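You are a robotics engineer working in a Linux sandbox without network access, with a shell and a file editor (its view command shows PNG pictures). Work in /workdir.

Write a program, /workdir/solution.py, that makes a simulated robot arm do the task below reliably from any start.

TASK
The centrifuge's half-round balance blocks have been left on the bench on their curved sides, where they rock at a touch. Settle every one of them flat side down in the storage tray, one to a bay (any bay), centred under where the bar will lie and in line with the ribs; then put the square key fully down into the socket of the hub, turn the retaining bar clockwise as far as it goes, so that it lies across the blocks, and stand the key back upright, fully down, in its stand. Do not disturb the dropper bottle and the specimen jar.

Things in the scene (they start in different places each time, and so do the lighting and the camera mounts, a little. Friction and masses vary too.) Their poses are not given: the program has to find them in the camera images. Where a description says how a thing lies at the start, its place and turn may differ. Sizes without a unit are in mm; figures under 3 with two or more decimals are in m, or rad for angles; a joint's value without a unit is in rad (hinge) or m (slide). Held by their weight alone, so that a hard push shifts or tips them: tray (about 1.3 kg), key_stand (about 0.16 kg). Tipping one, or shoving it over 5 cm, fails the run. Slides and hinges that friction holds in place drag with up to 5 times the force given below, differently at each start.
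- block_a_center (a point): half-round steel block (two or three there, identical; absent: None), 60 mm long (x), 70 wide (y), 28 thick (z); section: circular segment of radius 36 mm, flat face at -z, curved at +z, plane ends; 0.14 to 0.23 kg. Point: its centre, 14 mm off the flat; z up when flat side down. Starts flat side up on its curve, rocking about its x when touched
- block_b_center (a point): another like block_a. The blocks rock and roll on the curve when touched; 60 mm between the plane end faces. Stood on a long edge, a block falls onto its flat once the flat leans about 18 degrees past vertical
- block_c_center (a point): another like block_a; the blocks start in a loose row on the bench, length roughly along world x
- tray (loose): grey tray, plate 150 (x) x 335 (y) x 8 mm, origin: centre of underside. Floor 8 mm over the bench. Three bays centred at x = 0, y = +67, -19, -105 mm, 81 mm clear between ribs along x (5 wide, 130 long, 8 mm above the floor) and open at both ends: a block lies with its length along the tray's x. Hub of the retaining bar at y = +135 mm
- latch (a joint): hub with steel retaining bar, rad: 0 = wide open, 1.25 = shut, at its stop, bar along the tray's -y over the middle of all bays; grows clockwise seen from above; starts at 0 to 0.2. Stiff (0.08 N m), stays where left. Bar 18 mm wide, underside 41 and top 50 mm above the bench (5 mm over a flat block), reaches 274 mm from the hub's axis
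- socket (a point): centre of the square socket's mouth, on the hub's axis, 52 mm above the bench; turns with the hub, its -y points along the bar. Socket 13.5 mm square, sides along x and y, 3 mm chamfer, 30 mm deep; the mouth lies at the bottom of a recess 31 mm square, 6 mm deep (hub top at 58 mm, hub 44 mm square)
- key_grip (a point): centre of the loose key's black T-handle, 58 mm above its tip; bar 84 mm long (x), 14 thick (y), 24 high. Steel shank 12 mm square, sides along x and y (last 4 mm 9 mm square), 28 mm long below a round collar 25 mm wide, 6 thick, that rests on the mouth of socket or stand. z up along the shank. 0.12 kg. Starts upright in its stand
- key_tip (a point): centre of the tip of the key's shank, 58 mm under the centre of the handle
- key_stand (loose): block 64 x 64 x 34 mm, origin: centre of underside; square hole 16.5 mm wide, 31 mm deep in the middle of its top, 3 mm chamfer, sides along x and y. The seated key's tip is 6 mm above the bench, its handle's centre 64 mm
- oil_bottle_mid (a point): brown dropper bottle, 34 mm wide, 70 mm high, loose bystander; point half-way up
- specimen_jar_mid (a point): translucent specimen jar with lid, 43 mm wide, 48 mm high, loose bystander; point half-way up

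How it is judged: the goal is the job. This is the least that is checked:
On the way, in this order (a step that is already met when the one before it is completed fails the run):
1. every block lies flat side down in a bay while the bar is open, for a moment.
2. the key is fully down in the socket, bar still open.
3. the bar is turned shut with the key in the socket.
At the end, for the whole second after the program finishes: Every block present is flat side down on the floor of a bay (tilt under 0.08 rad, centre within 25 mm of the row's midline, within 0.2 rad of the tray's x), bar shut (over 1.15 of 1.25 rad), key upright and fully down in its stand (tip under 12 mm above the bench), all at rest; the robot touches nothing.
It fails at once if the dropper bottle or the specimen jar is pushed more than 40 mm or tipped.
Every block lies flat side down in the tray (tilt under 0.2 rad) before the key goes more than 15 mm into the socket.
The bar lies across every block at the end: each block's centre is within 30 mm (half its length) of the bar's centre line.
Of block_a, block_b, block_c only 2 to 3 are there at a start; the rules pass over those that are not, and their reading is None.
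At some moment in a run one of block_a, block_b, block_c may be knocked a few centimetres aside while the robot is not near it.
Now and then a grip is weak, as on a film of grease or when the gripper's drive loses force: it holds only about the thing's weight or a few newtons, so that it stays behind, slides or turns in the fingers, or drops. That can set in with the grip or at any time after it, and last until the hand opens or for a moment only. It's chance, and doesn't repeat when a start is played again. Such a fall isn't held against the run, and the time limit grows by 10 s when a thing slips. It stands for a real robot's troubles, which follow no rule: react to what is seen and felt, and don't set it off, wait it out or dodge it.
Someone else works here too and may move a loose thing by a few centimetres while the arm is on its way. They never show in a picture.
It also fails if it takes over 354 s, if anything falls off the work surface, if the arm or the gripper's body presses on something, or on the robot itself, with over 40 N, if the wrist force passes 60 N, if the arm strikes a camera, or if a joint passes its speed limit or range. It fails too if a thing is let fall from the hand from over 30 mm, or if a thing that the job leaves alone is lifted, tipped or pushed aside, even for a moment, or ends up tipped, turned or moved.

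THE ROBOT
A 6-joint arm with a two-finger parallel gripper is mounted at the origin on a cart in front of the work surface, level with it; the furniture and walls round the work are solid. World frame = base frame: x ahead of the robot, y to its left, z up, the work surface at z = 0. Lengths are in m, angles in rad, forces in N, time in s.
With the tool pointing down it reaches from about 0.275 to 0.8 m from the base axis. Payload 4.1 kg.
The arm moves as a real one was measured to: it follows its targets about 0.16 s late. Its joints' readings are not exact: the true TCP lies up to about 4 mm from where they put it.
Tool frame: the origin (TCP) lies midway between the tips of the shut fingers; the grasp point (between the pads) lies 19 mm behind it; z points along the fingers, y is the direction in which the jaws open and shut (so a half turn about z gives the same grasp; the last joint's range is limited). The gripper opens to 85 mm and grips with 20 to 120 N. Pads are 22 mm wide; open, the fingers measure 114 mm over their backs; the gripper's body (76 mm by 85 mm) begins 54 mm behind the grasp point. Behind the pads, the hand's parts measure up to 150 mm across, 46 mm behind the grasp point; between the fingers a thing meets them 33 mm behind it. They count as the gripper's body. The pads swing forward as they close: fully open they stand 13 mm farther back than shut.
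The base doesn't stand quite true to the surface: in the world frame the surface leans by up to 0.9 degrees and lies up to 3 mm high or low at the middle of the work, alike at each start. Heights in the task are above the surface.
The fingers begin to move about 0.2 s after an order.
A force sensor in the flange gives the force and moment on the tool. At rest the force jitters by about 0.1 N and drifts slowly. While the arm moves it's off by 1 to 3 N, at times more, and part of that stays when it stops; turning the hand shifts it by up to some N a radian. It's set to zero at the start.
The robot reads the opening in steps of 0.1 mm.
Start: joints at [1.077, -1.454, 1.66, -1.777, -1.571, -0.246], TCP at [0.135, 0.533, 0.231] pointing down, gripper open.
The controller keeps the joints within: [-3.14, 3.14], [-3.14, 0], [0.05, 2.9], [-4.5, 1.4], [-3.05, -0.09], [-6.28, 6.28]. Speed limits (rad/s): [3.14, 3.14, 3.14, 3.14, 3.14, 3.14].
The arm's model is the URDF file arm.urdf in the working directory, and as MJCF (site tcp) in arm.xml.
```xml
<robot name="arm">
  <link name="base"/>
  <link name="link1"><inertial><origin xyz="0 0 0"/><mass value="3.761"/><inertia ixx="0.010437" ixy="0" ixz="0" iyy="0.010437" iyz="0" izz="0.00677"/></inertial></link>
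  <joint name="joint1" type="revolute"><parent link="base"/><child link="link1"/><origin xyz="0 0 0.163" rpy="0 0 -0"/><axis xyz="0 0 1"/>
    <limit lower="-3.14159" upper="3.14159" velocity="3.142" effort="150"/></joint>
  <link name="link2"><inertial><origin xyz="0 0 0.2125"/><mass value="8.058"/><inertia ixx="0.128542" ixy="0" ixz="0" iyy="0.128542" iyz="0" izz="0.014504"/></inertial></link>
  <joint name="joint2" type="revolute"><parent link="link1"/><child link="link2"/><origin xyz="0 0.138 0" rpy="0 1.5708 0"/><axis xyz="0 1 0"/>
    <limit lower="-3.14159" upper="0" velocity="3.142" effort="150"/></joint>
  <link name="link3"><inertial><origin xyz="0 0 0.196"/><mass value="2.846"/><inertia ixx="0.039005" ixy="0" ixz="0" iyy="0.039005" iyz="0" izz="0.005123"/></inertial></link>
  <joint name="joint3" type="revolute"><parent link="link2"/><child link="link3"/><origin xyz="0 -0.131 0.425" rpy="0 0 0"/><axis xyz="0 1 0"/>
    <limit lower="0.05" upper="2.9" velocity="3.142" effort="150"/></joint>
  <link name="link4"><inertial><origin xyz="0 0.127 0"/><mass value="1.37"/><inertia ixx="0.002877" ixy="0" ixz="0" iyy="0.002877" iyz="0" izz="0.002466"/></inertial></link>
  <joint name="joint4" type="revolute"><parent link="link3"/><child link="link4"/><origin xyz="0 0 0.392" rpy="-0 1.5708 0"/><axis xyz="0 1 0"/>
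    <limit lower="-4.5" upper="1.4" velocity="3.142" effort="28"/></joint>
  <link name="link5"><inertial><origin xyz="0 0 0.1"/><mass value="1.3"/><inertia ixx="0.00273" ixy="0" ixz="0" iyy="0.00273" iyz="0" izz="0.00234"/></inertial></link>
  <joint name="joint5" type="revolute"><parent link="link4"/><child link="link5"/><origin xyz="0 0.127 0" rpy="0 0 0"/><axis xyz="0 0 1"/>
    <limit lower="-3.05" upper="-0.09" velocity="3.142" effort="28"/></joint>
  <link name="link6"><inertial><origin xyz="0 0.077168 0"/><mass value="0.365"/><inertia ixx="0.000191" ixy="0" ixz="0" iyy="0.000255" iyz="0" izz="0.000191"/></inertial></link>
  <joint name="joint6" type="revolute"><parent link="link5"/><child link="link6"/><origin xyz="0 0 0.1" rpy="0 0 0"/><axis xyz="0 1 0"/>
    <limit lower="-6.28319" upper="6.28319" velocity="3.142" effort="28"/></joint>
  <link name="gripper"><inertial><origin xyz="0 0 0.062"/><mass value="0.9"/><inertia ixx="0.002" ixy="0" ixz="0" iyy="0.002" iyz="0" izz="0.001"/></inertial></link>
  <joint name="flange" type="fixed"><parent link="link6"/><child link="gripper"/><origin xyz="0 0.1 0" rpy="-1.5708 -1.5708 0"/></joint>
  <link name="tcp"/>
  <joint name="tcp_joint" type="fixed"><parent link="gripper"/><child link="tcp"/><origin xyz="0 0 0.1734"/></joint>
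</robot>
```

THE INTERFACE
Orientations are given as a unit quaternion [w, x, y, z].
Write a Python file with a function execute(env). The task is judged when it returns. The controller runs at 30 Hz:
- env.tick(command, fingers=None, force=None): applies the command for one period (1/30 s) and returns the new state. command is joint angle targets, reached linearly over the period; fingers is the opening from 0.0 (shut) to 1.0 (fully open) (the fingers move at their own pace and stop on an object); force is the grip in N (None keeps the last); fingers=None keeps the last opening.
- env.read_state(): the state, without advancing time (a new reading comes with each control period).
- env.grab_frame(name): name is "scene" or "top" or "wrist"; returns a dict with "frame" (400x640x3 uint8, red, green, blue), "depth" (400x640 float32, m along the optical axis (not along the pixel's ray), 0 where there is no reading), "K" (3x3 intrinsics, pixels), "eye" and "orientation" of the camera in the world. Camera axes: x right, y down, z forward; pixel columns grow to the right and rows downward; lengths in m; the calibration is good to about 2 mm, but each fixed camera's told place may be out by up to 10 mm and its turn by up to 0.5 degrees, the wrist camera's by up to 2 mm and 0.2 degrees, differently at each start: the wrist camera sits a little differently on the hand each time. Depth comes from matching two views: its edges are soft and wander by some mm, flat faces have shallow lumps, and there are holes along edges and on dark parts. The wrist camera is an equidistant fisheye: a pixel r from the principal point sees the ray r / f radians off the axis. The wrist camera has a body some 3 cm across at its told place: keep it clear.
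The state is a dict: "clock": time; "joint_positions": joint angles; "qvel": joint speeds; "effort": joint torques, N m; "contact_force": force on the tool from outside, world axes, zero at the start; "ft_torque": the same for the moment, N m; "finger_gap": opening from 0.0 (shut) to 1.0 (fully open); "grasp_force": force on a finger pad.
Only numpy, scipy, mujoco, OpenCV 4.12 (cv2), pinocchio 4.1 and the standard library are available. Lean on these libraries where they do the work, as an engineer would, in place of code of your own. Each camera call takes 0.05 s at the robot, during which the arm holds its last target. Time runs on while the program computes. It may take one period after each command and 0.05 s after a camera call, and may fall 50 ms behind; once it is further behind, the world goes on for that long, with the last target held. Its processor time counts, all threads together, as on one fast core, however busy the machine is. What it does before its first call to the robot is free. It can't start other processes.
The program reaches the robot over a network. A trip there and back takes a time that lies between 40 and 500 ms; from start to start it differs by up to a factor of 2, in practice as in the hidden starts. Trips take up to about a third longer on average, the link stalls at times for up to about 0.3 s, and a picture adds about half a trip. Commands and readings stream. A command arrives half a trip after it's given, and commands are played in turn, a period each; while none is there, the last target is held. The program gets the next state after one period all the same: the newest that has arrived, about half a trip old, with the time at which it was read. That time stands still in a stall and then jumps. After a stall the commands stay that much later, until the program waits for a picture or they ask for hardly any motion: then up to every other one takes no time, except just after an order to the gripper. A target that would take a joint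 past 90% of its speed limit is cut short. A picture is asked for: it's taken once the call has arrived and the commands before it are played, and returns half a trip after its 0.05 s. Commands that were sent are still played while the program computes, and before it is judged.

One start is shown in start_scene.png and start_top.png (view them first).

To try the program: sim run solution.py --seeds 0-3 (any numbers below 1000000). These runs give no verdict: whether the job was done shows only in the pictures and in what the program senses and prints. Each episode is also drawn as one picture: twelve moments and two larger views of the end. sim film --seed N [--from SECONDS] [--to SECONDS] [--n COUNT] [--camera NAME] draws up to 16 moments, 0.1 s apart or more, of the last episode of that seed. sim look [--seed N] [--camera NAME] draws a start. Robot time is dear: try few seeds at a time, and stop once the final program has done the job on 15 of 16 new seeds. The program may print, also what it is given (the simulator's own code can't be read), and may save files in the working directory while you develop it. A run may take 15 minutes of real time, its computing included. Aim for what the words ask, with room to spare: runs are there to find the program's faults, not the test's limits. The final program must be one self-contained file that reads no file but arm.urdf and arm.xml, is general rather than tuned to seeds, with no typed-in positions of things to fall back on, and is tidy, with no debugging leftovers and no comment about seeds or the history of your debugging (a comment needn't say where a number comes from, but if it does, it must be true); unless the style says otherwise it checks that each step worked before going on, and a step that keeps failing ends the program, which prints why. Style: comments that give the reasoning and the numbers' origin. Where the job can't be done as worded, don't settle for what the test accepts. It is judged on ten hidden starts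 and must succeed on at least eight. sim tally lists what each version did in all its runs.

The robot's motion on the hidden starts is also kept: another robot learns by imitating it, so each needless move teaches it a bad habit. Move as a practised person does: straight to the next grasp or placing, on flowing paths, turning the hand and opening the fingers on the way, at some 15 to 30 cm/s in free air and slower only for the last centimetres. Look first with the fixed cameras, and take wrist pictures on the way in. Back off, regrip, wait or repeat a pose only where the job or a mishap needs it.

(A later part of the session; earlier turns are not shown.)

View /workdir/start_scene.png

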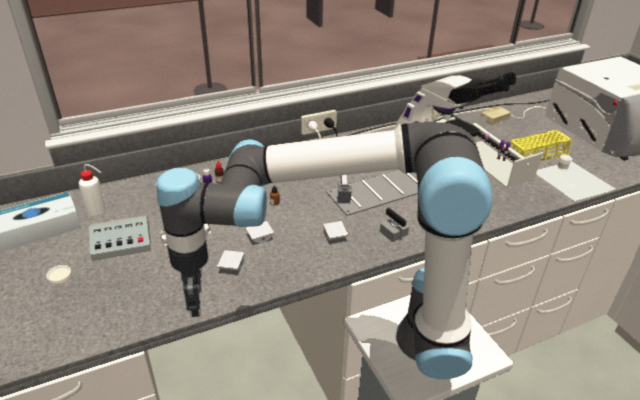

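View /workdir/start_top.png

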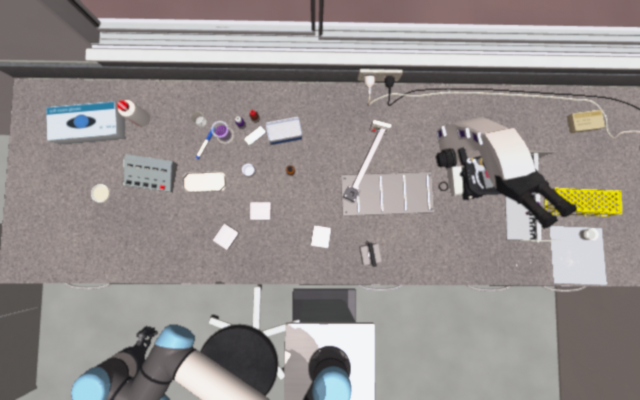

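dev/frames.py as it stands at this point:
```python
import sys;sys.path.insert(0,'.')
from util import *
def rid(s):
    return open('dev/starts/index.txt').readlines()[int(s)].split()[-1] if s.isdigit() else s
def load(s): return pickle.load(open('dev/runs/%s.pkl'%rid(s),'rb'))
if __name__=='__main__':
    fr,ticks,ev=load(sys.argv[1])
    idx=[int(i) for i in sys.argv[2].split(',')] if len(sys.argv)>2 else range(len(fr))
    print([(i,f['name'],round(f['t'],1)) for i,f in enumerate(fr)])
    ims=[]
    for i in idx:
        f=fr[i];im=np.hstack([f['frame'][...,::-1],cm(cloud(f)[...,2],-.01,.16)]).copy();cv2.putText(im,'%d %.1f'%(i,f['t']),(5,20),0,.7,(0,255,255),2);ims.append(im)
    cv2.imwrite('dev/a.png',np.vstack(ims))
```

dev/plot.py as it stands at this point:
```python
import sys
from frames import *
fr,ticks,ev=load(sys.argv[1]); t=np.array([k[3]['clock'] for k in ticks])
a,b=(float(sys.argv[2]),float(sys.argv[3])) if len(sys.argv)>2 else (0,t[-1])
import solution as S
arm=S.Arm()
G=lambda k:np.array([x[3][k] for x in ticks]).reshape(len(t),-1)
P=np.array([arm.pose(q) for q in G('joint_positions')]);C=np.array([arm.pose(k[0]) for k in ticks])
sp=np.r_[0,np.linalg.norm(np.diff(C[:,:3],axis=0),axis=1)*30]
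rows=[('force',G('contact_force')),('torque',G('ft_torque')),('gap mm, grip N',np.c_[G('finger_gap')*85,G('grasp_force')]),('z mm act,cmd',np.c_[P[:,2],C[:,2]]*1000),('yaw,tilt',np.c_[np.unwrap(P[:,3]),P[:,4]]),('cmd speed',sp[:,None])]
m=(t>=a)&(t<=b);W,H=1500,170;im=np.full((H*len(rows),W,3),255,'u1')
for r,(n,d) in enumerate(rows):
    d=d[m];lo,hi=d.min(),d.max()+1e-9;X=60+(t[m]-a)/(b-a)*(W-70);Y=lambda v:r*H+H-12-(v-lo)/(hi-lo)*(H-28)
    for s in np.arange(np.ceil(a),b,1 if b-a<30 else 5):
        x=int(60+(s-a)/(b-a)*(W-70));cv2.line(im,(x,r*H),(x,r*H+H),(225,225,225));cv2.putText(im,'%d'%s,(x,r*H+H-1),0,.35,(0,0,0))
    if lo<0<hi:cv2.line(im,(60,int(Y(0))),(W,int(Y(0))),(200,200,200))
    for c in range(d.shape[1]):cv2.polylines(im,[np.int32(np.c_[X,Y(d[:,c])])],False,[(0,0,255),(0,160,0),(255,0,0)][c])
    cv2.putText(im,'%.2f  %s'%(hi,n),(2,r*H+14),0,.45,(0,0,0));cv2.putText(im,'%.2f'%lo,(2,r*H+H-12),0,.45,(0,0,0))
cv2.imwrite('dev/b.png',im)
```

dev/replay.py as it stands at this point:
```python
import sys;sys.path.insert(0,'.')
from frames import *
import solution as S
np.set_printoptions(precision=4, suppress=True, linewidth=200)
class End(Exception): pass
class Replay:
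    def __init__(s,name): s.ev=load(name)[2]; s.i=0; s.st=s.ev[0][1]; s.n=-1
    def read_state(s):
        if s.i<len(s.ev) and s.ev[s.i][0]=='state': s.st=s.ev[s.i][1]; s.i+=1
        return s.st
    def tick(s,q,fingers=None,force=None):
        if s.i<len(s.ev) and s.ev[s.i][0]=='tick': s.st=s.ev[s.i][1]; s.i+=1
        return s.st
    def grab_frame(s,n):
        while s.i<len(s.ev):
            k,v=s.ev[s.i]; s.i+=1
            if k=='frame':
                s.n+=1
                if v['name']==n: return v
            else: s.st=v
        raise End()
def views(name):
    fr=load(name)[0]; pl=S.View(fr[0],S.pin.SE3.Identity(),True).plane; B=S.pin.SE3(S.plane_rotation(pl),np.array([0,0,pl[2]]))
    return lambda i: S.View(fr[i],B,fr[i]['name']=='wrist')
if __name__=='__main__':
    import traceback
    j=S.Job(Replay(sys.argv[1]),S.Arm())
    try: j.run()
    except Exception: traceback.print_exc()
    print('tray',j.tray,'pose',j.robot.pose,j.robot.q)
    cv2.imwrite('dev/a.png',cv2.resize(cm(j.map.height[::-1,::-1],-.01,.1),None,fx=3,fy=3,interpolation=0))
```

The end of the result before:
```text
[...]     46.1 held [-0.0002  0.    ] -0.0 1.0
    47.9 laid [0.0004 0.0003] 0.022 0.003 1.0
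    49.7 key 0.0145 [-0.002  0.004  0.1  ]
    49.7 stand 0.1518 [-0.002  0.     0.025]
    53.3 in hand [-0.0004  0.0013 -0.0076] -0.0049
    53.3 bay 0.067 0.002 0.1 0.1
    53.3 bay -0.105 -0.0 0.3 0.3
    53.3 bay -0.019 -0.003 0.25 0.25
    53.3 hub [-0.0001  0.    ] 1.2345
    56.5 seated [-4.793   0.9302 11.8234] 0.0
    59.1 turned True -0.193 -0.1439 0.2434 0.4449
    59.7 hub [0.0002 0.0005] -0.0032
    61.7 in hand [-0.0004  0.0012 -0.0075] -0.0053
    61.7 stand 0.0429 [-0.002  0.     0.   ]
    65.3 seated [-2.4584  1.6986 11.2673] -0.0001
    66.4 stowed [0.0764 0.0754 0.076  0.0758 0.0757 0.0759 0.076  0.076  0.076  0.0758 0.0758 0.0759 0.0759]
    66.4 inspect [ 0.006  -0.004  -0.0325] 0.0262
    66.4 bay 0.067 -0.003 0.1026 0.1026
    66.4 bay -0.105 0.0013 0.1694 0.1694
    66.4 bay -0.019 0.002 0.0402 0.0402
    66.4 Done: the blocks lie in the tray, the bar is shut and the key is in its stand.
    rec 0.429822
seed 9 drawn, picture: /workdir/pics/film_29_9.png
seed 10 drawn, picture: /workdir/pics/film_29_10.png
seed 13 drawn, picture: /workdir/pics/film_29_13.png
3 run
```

```bash
cd /workdir; python3 dev/frames.py 9 24,25,26,27; python3 dev/plot.py 9 68 88
```

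View /workdir/dev/a.png

View /workdir/dev/b.png

```text
[(0, 'wrist', 0), (1, 'top', 0), (2, 'wrist', 2.7), (3, 'wrist', 9.0), (4, 'wrist', 13.4), (5, 'top', 14.9), (6, 'wrist', 15.3), (7, 'wrist', 18.2), (8, 'wrist', 24.4), (9, 'wrist', 29.4), (10, 'top', 30.8), (11, 'wrist', 31.2), (12, 'wrist', 33.4), (13, 'wrist', 39.5), (14, 'wrist', 44.0), (15, 'wrist', 45.7), (16, 'wrist', 48.0), (17, 'wrist', 51.5), (18, 'wrist', 53.1), (19, 'wrist', 57.5), (20, 'wrist', 59.7), (21, 'wrist', 62.5), (22, 'wrist', 64.3), (23, 'wrist', 66.7), (24, 'wrist', 70.3), (25, 'wrist', 77.7), (26, 'wrist', 80.0), (27, 'wrist', 86.0), (28, 'wrist', 88.2), (29, 'wrist', 94.3), (30, 'wrist', 96.5), (31, 'wrist', 99.4), (32, 'wrist', 101.6)]
```

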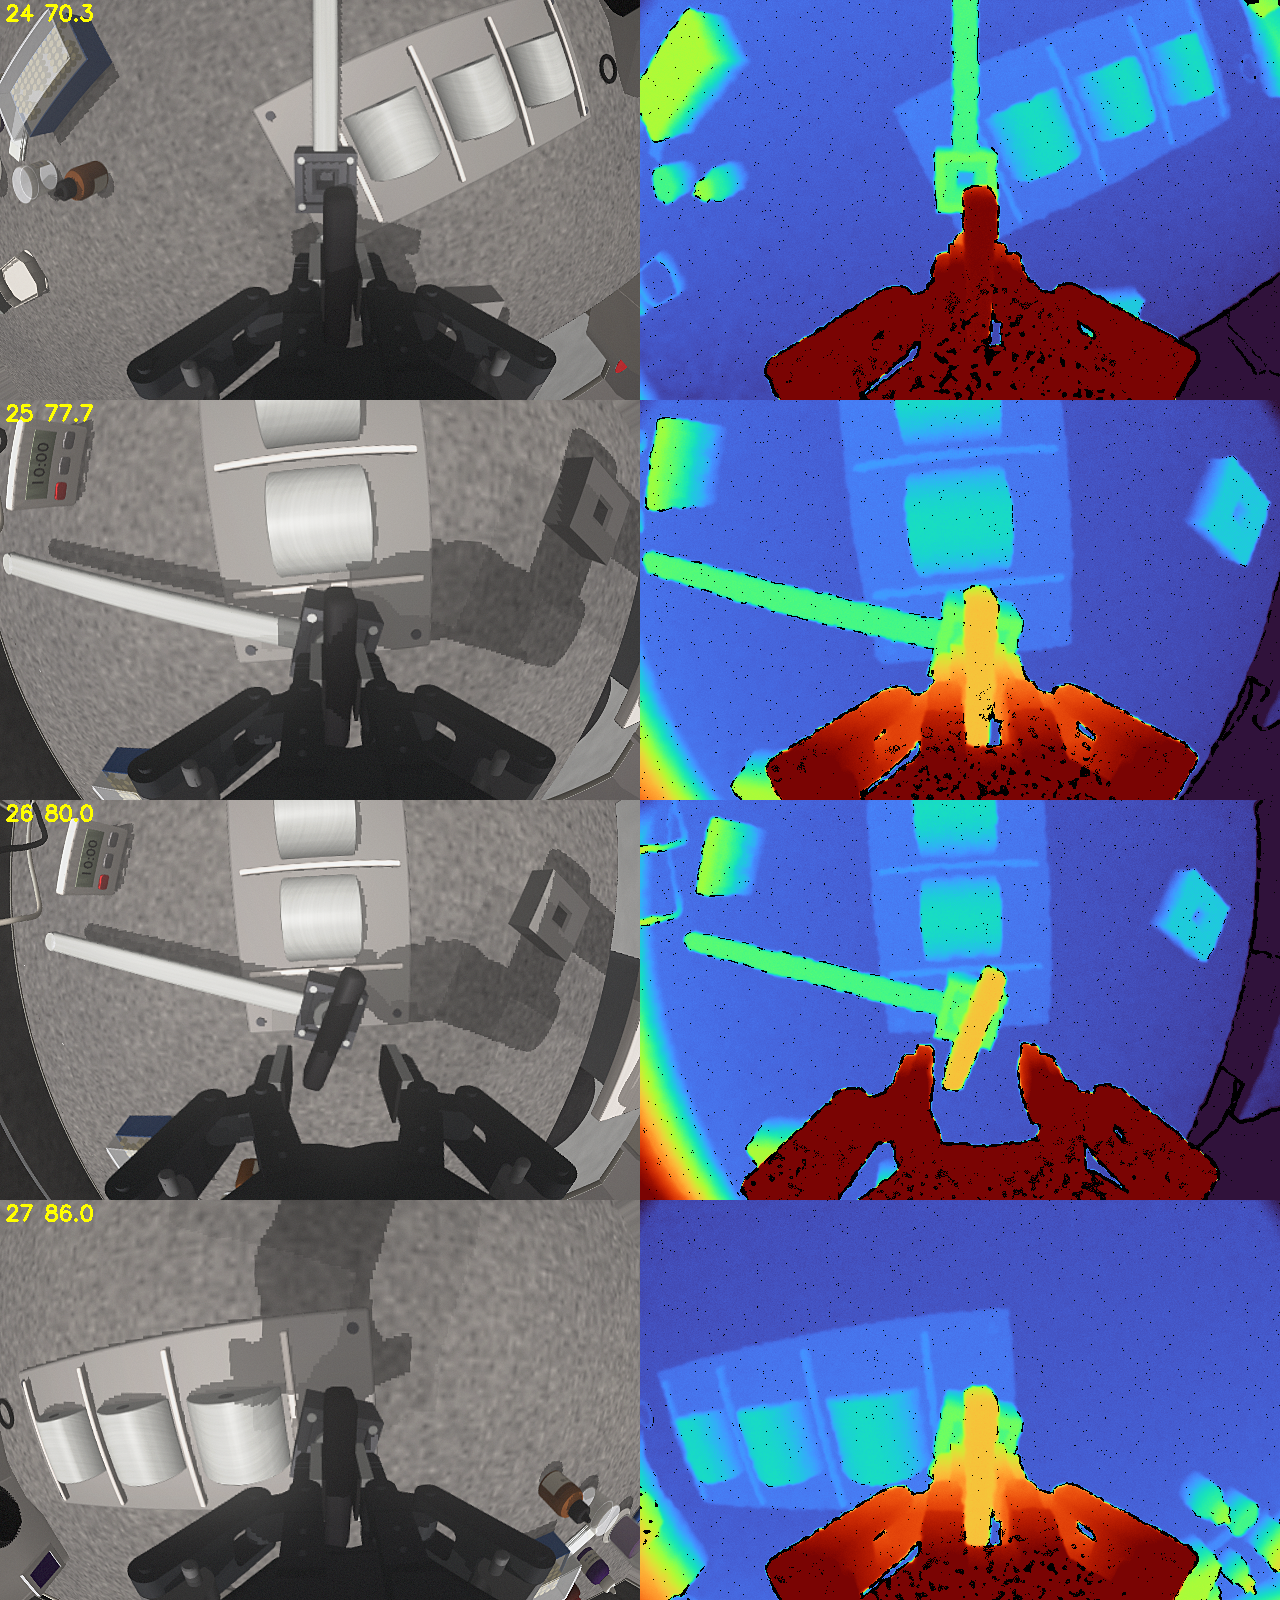

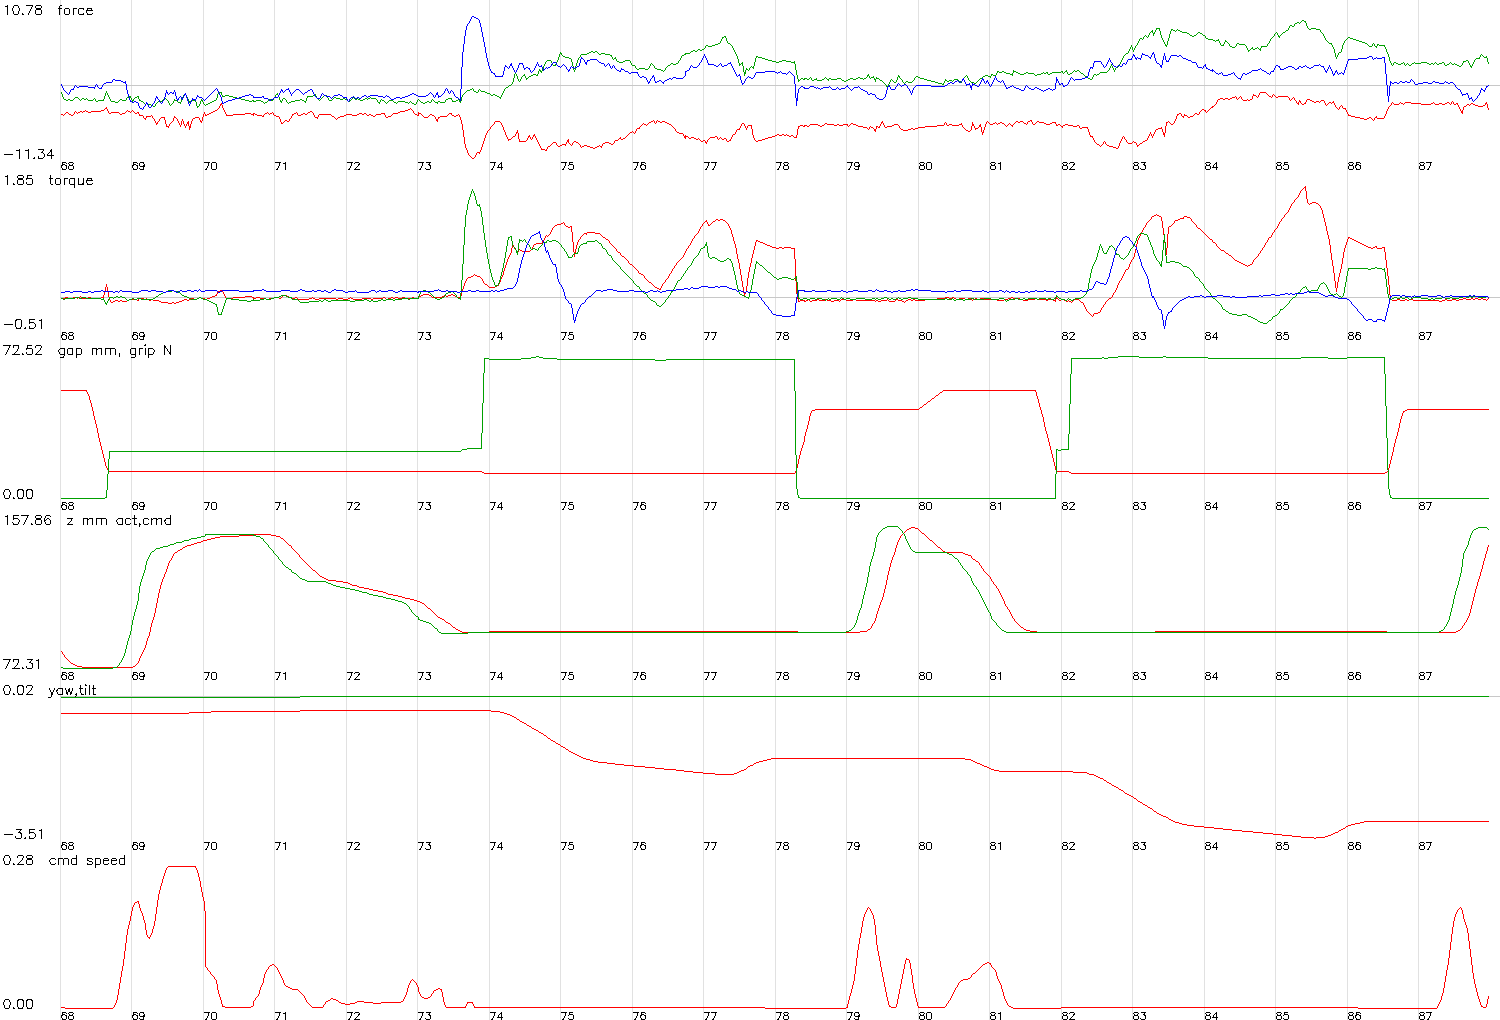

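```bash
cd /workdir; cat > dev/t7.py <<'E'
from replay import *
V=views('9')
for i in(25,26,31):
    v=V(i);P=v.points[v.solid];P=P[(P[:,0]>.8)&(P[:,0]<.97)&(P[:,1]<-.07)&(P[:,1]>-.22)&(P[:,2]>.03)&(P[:,2]<.1)]
    if len(P):print(i,P.min(0),P.max(0))
ims=[]
for i in (24,26,31,32):
    v=V(i);H=S.HeightMap(v.points[v.solid&(v.height<.1)&(v.height>-.02)]);ims.append(cv2.resize(cm(H.height[110:220,130:230][::-1,::-1],0,.07),None,fx=4,fy=4,interpolation=0))
rows=[np.hstack(ims)];ims=[]
class E:
    def __init__(s,fs): s.f={f['name']:f for f in fs}
    def read_state(s): return s.f['top']['state']
    def grab_frame(s,n): return s.f[n]
for k,l in enumerate(open('dev/starts/index.txt')):
    j=S.Job(E(pickle.load(open('dev/starts/%s.pkl'%l.split()[-1],'rb'))),S.Arm());h=S.hub_of(j.tray)
    XY=j.map.XY[j.map.height>.041];d=XY-h;r=np.hypot(*d.T);a=S.wrap(np.arctan2(d[:,1],d[:,0])-(j.tray[2]-np.pi/2))
    m=(r>.05)&(a>-.03)&(a<j.bar_turn)&(r*np.sin(j.bar_turn-a)>.016)&(r<.34)
    print(k,h,'bar %.2f'%j.bar_turn,'nearest in sweep',(round(r[m].min(),3),XY[m][r[m].argmin()]) if m.any() else None)
    if k in(0,4,5,6,7,9,10,12):
        im=cm(j.map.height,0,.07);im=cv2.resize(im,None,fx=4,fy=4,interpolation=0);c=(h-j.map.LOW)*1000;cv2.circle(im,(int(c[1]),int(c[0])),274,(255,255,255));ims.append(im[440:880,520:920][::-1,::-1])
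cv2.imwrite('dev/a.png',np.vstack(rows+[np.hstack(ims[:4]),np.hstack(ims[4:])]))
E
python3 dev/t7.py
```

View /workdir/dev/a.png

```text
25 [ 0.8001 -0.2088  0.03  ] [ 0.9061 -0.0782  0.0654]
26 [ 0.8    -0.2095  0.03  ] [ 0.9588 -0.078   0.074 ]
31 [ 0.8    -0.2064  0.03  ] [ 0.9002 -0.1016  0.0644]
0 [0.6806 0.047 ] bar 1.10 nearest in sweep (np.float64(0.259), array([ 0.854, -0.146]))
1 [0.6094 0.0512] bar 1.18 nearest in sweep (np.float64(0.305), array([ 0.842, -0.146]))
2 [ 0.5447 -0.1501] bar 1.11 nearest in sweep (np.float64(0.278), array([ 0.71 , -0.374]))
3 [0.5794 0.0239] bar 1.21 nearest in sweep (np.float64(0.323), array([ 0.854, -0.146]))
4 [ 0.6294 -0.0411] bar 1.14 nearest in sweep (np.float64(0.329), array([ 0.702, -0.362]))
5 [ 0.6198 -0.0258] bar 1.24 nearest in sweep (np.float64(0.26), array([ 0.85 , -0.146]))
6 [0.6665 0.0345] bar 1.04 nearest in sweep (np.float64(0.255), array([ 0.85 , -0.142]))
7 [ 0.6086 -0.0253] bar 1.18 nearest in sweep (np.float64(0.27), array([ 0.834, -0.174]))
8 [ 0.4909 -0.0819] bar 1.09 nearest in sweep None
9 [ 0.6609 -0.0243] bar 1.10 nearest in sweep (np.float64(0.23), array([ 0.858, -0.142]))
10 [ 0.63   -0.0611] bar 1.17 nearest in sweep (np.float64(0.317), array([ 0.702, -0.37 ]))
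11 [ 0.5103 -0.1604] bar 1.21 nearest in sweep (np.float64(0.292), array([ 0.71 , -0.374]))
12 [0.5891 0.0527] bar 1.18 nearest in sweep (np.float64(0.321), array([ 0.838, -0.15 ]))
13 [ 0.6233 -0.0174] bar 1.21 nearest in sweep (np.float64(0.264), array([ 0.854, -0.146]))
14 [ 0.4732 -0.1218] bar 1.13 nearest in sweep (np.float64(0.333), array([ 0.626, -0.418]))
15 [ 0.6316 -0.0324] bar 1.15 nearest in sweep None
16 [0.61   0.0383] bar 1.11 nearest in sweep (np.float64(0.297), array([ 0.846, -0.142]))
17 [ 0.6138 -0.0554] bar 1.20 nearest in sweep (np.float64(0.259), array([ 0.842, -0.178]))
18 [ 0.584 -0.066] bar 1.06 nearest in sweep (np.float64(0.325), array([ 0.718, -0.362]))
19 [0.6898 0.077 ] bar 1.18 nearest in sweep (np.float64(0.273), array([ 0.858, -0.138]))
```

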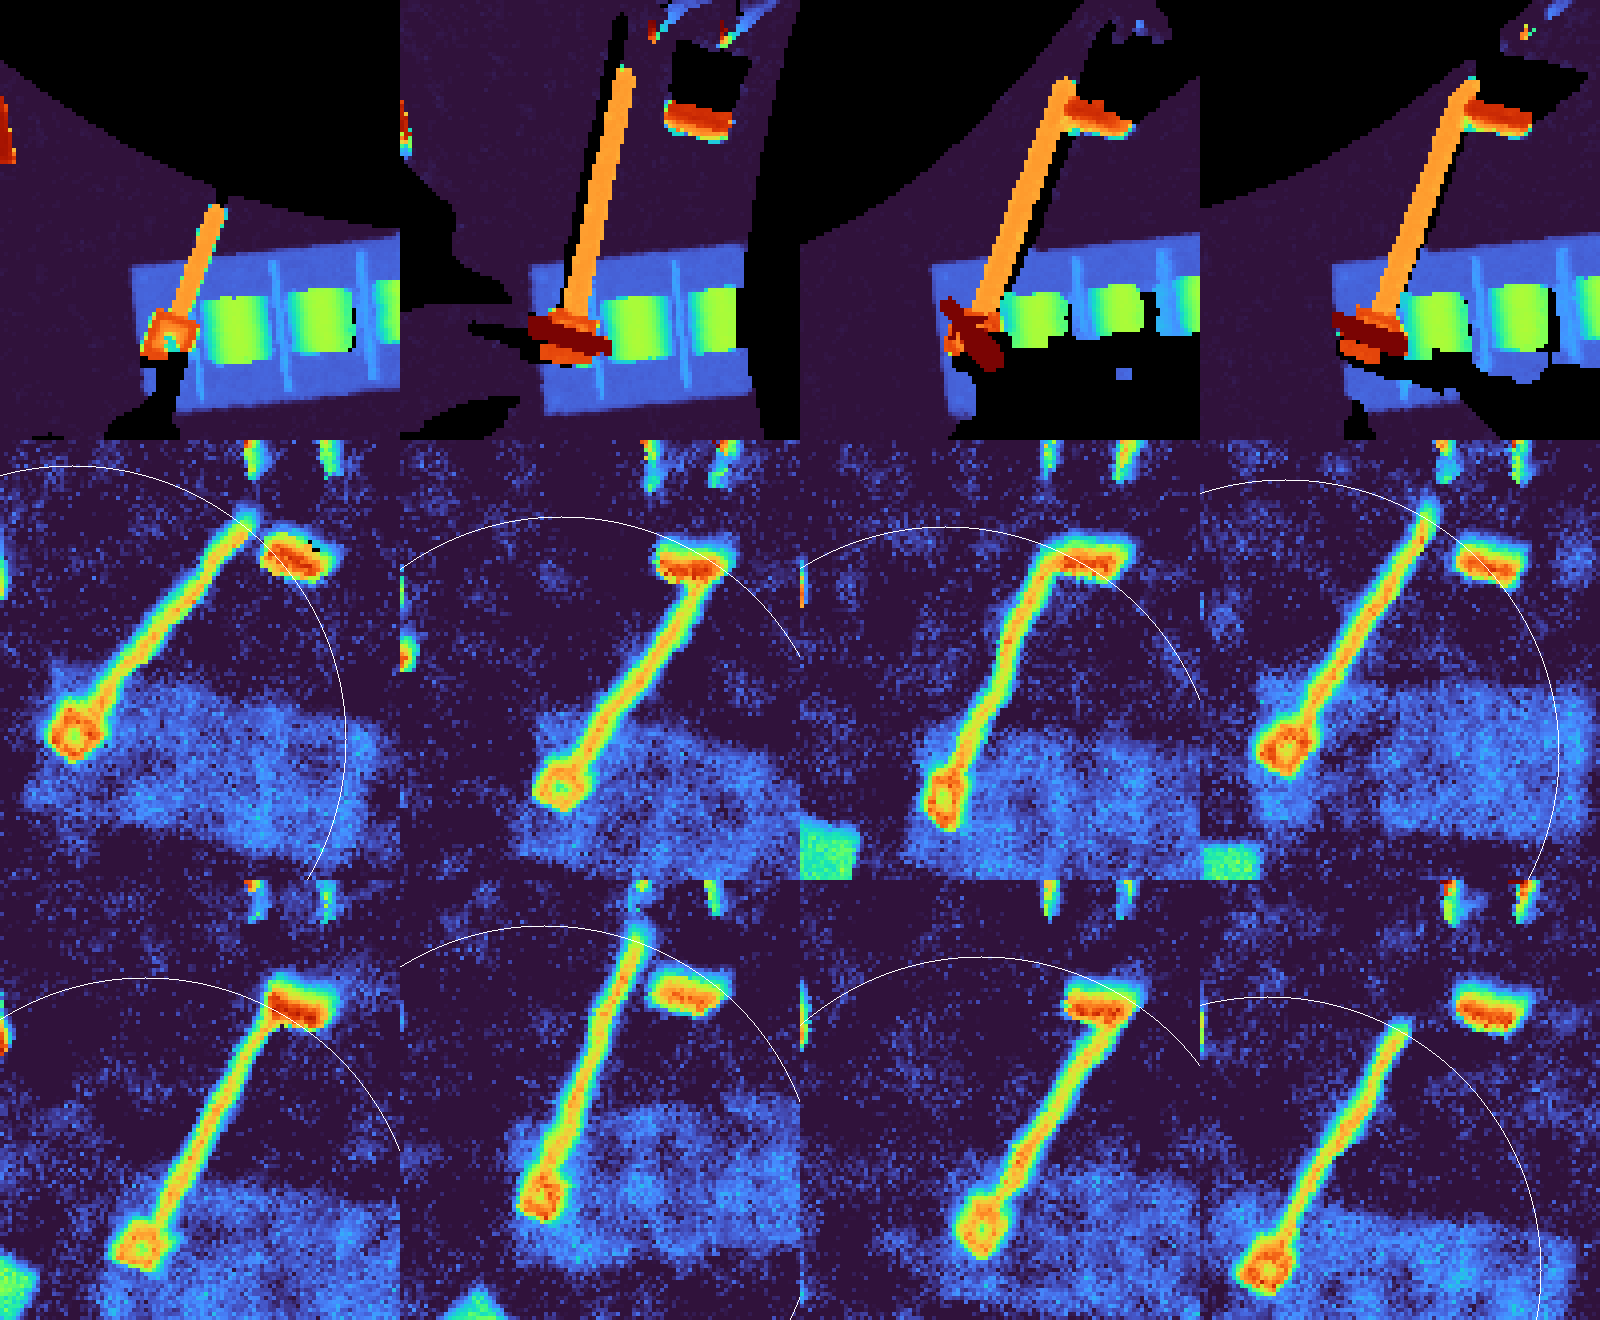

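```bash
cd /workdir; cat > dev/t8.py <<'E'
from replay import *
ims=[]
for seed in sys.argv[1:]:
    im=np.zeros((400,420,3),'u1');cols=[(255,80,80),(80,255,80),(80,80,255),(255,255,0),(255,0,255),(0,255,255)]*3;n=[0]
    st=S.Job.see_tray
    def T(self,view,h):
        st(self,view,h);P=view.points[view.solid&(view.height>.038)&(view.height<.053)];L=S.to_local(np.r_[S.hub_of(self.tray),self.tray[2]],P[:,:2])*1000
        u,v=(40-L[:,1]).astype(int),(360-L[:,0]).astype(int);m=(u>=0)&(u<420)&(v>=0)&(v<400);im[v[m],u[m]]=cols[n[0]];n[0]+=1
    S.Job.see_tray=T;S.print=lambda *a:None
    try:S.Job(Replay(seed),S.Arm()).run()
    except (End,S.Failure):pass
    S.Job.see_tray=st;cv2.circle(im,(40,360),274,(200,200,200));cv2.putText(im,seed,(5,20),0,.7,(255,255,255));ims.append(cv2.resize(im,None,fx=1.5,fy=1.5,interpolation=0))
cv2.imwrite('dev/a.png',np.vstack([np.hstack(ims[:3]),np.hstack(ims[3:])]))
E
python3 dev/t8.py 4 10 13 9 2 0; python3 dev/plot.py 10 54 59
```

View /workdir/dev/a.png

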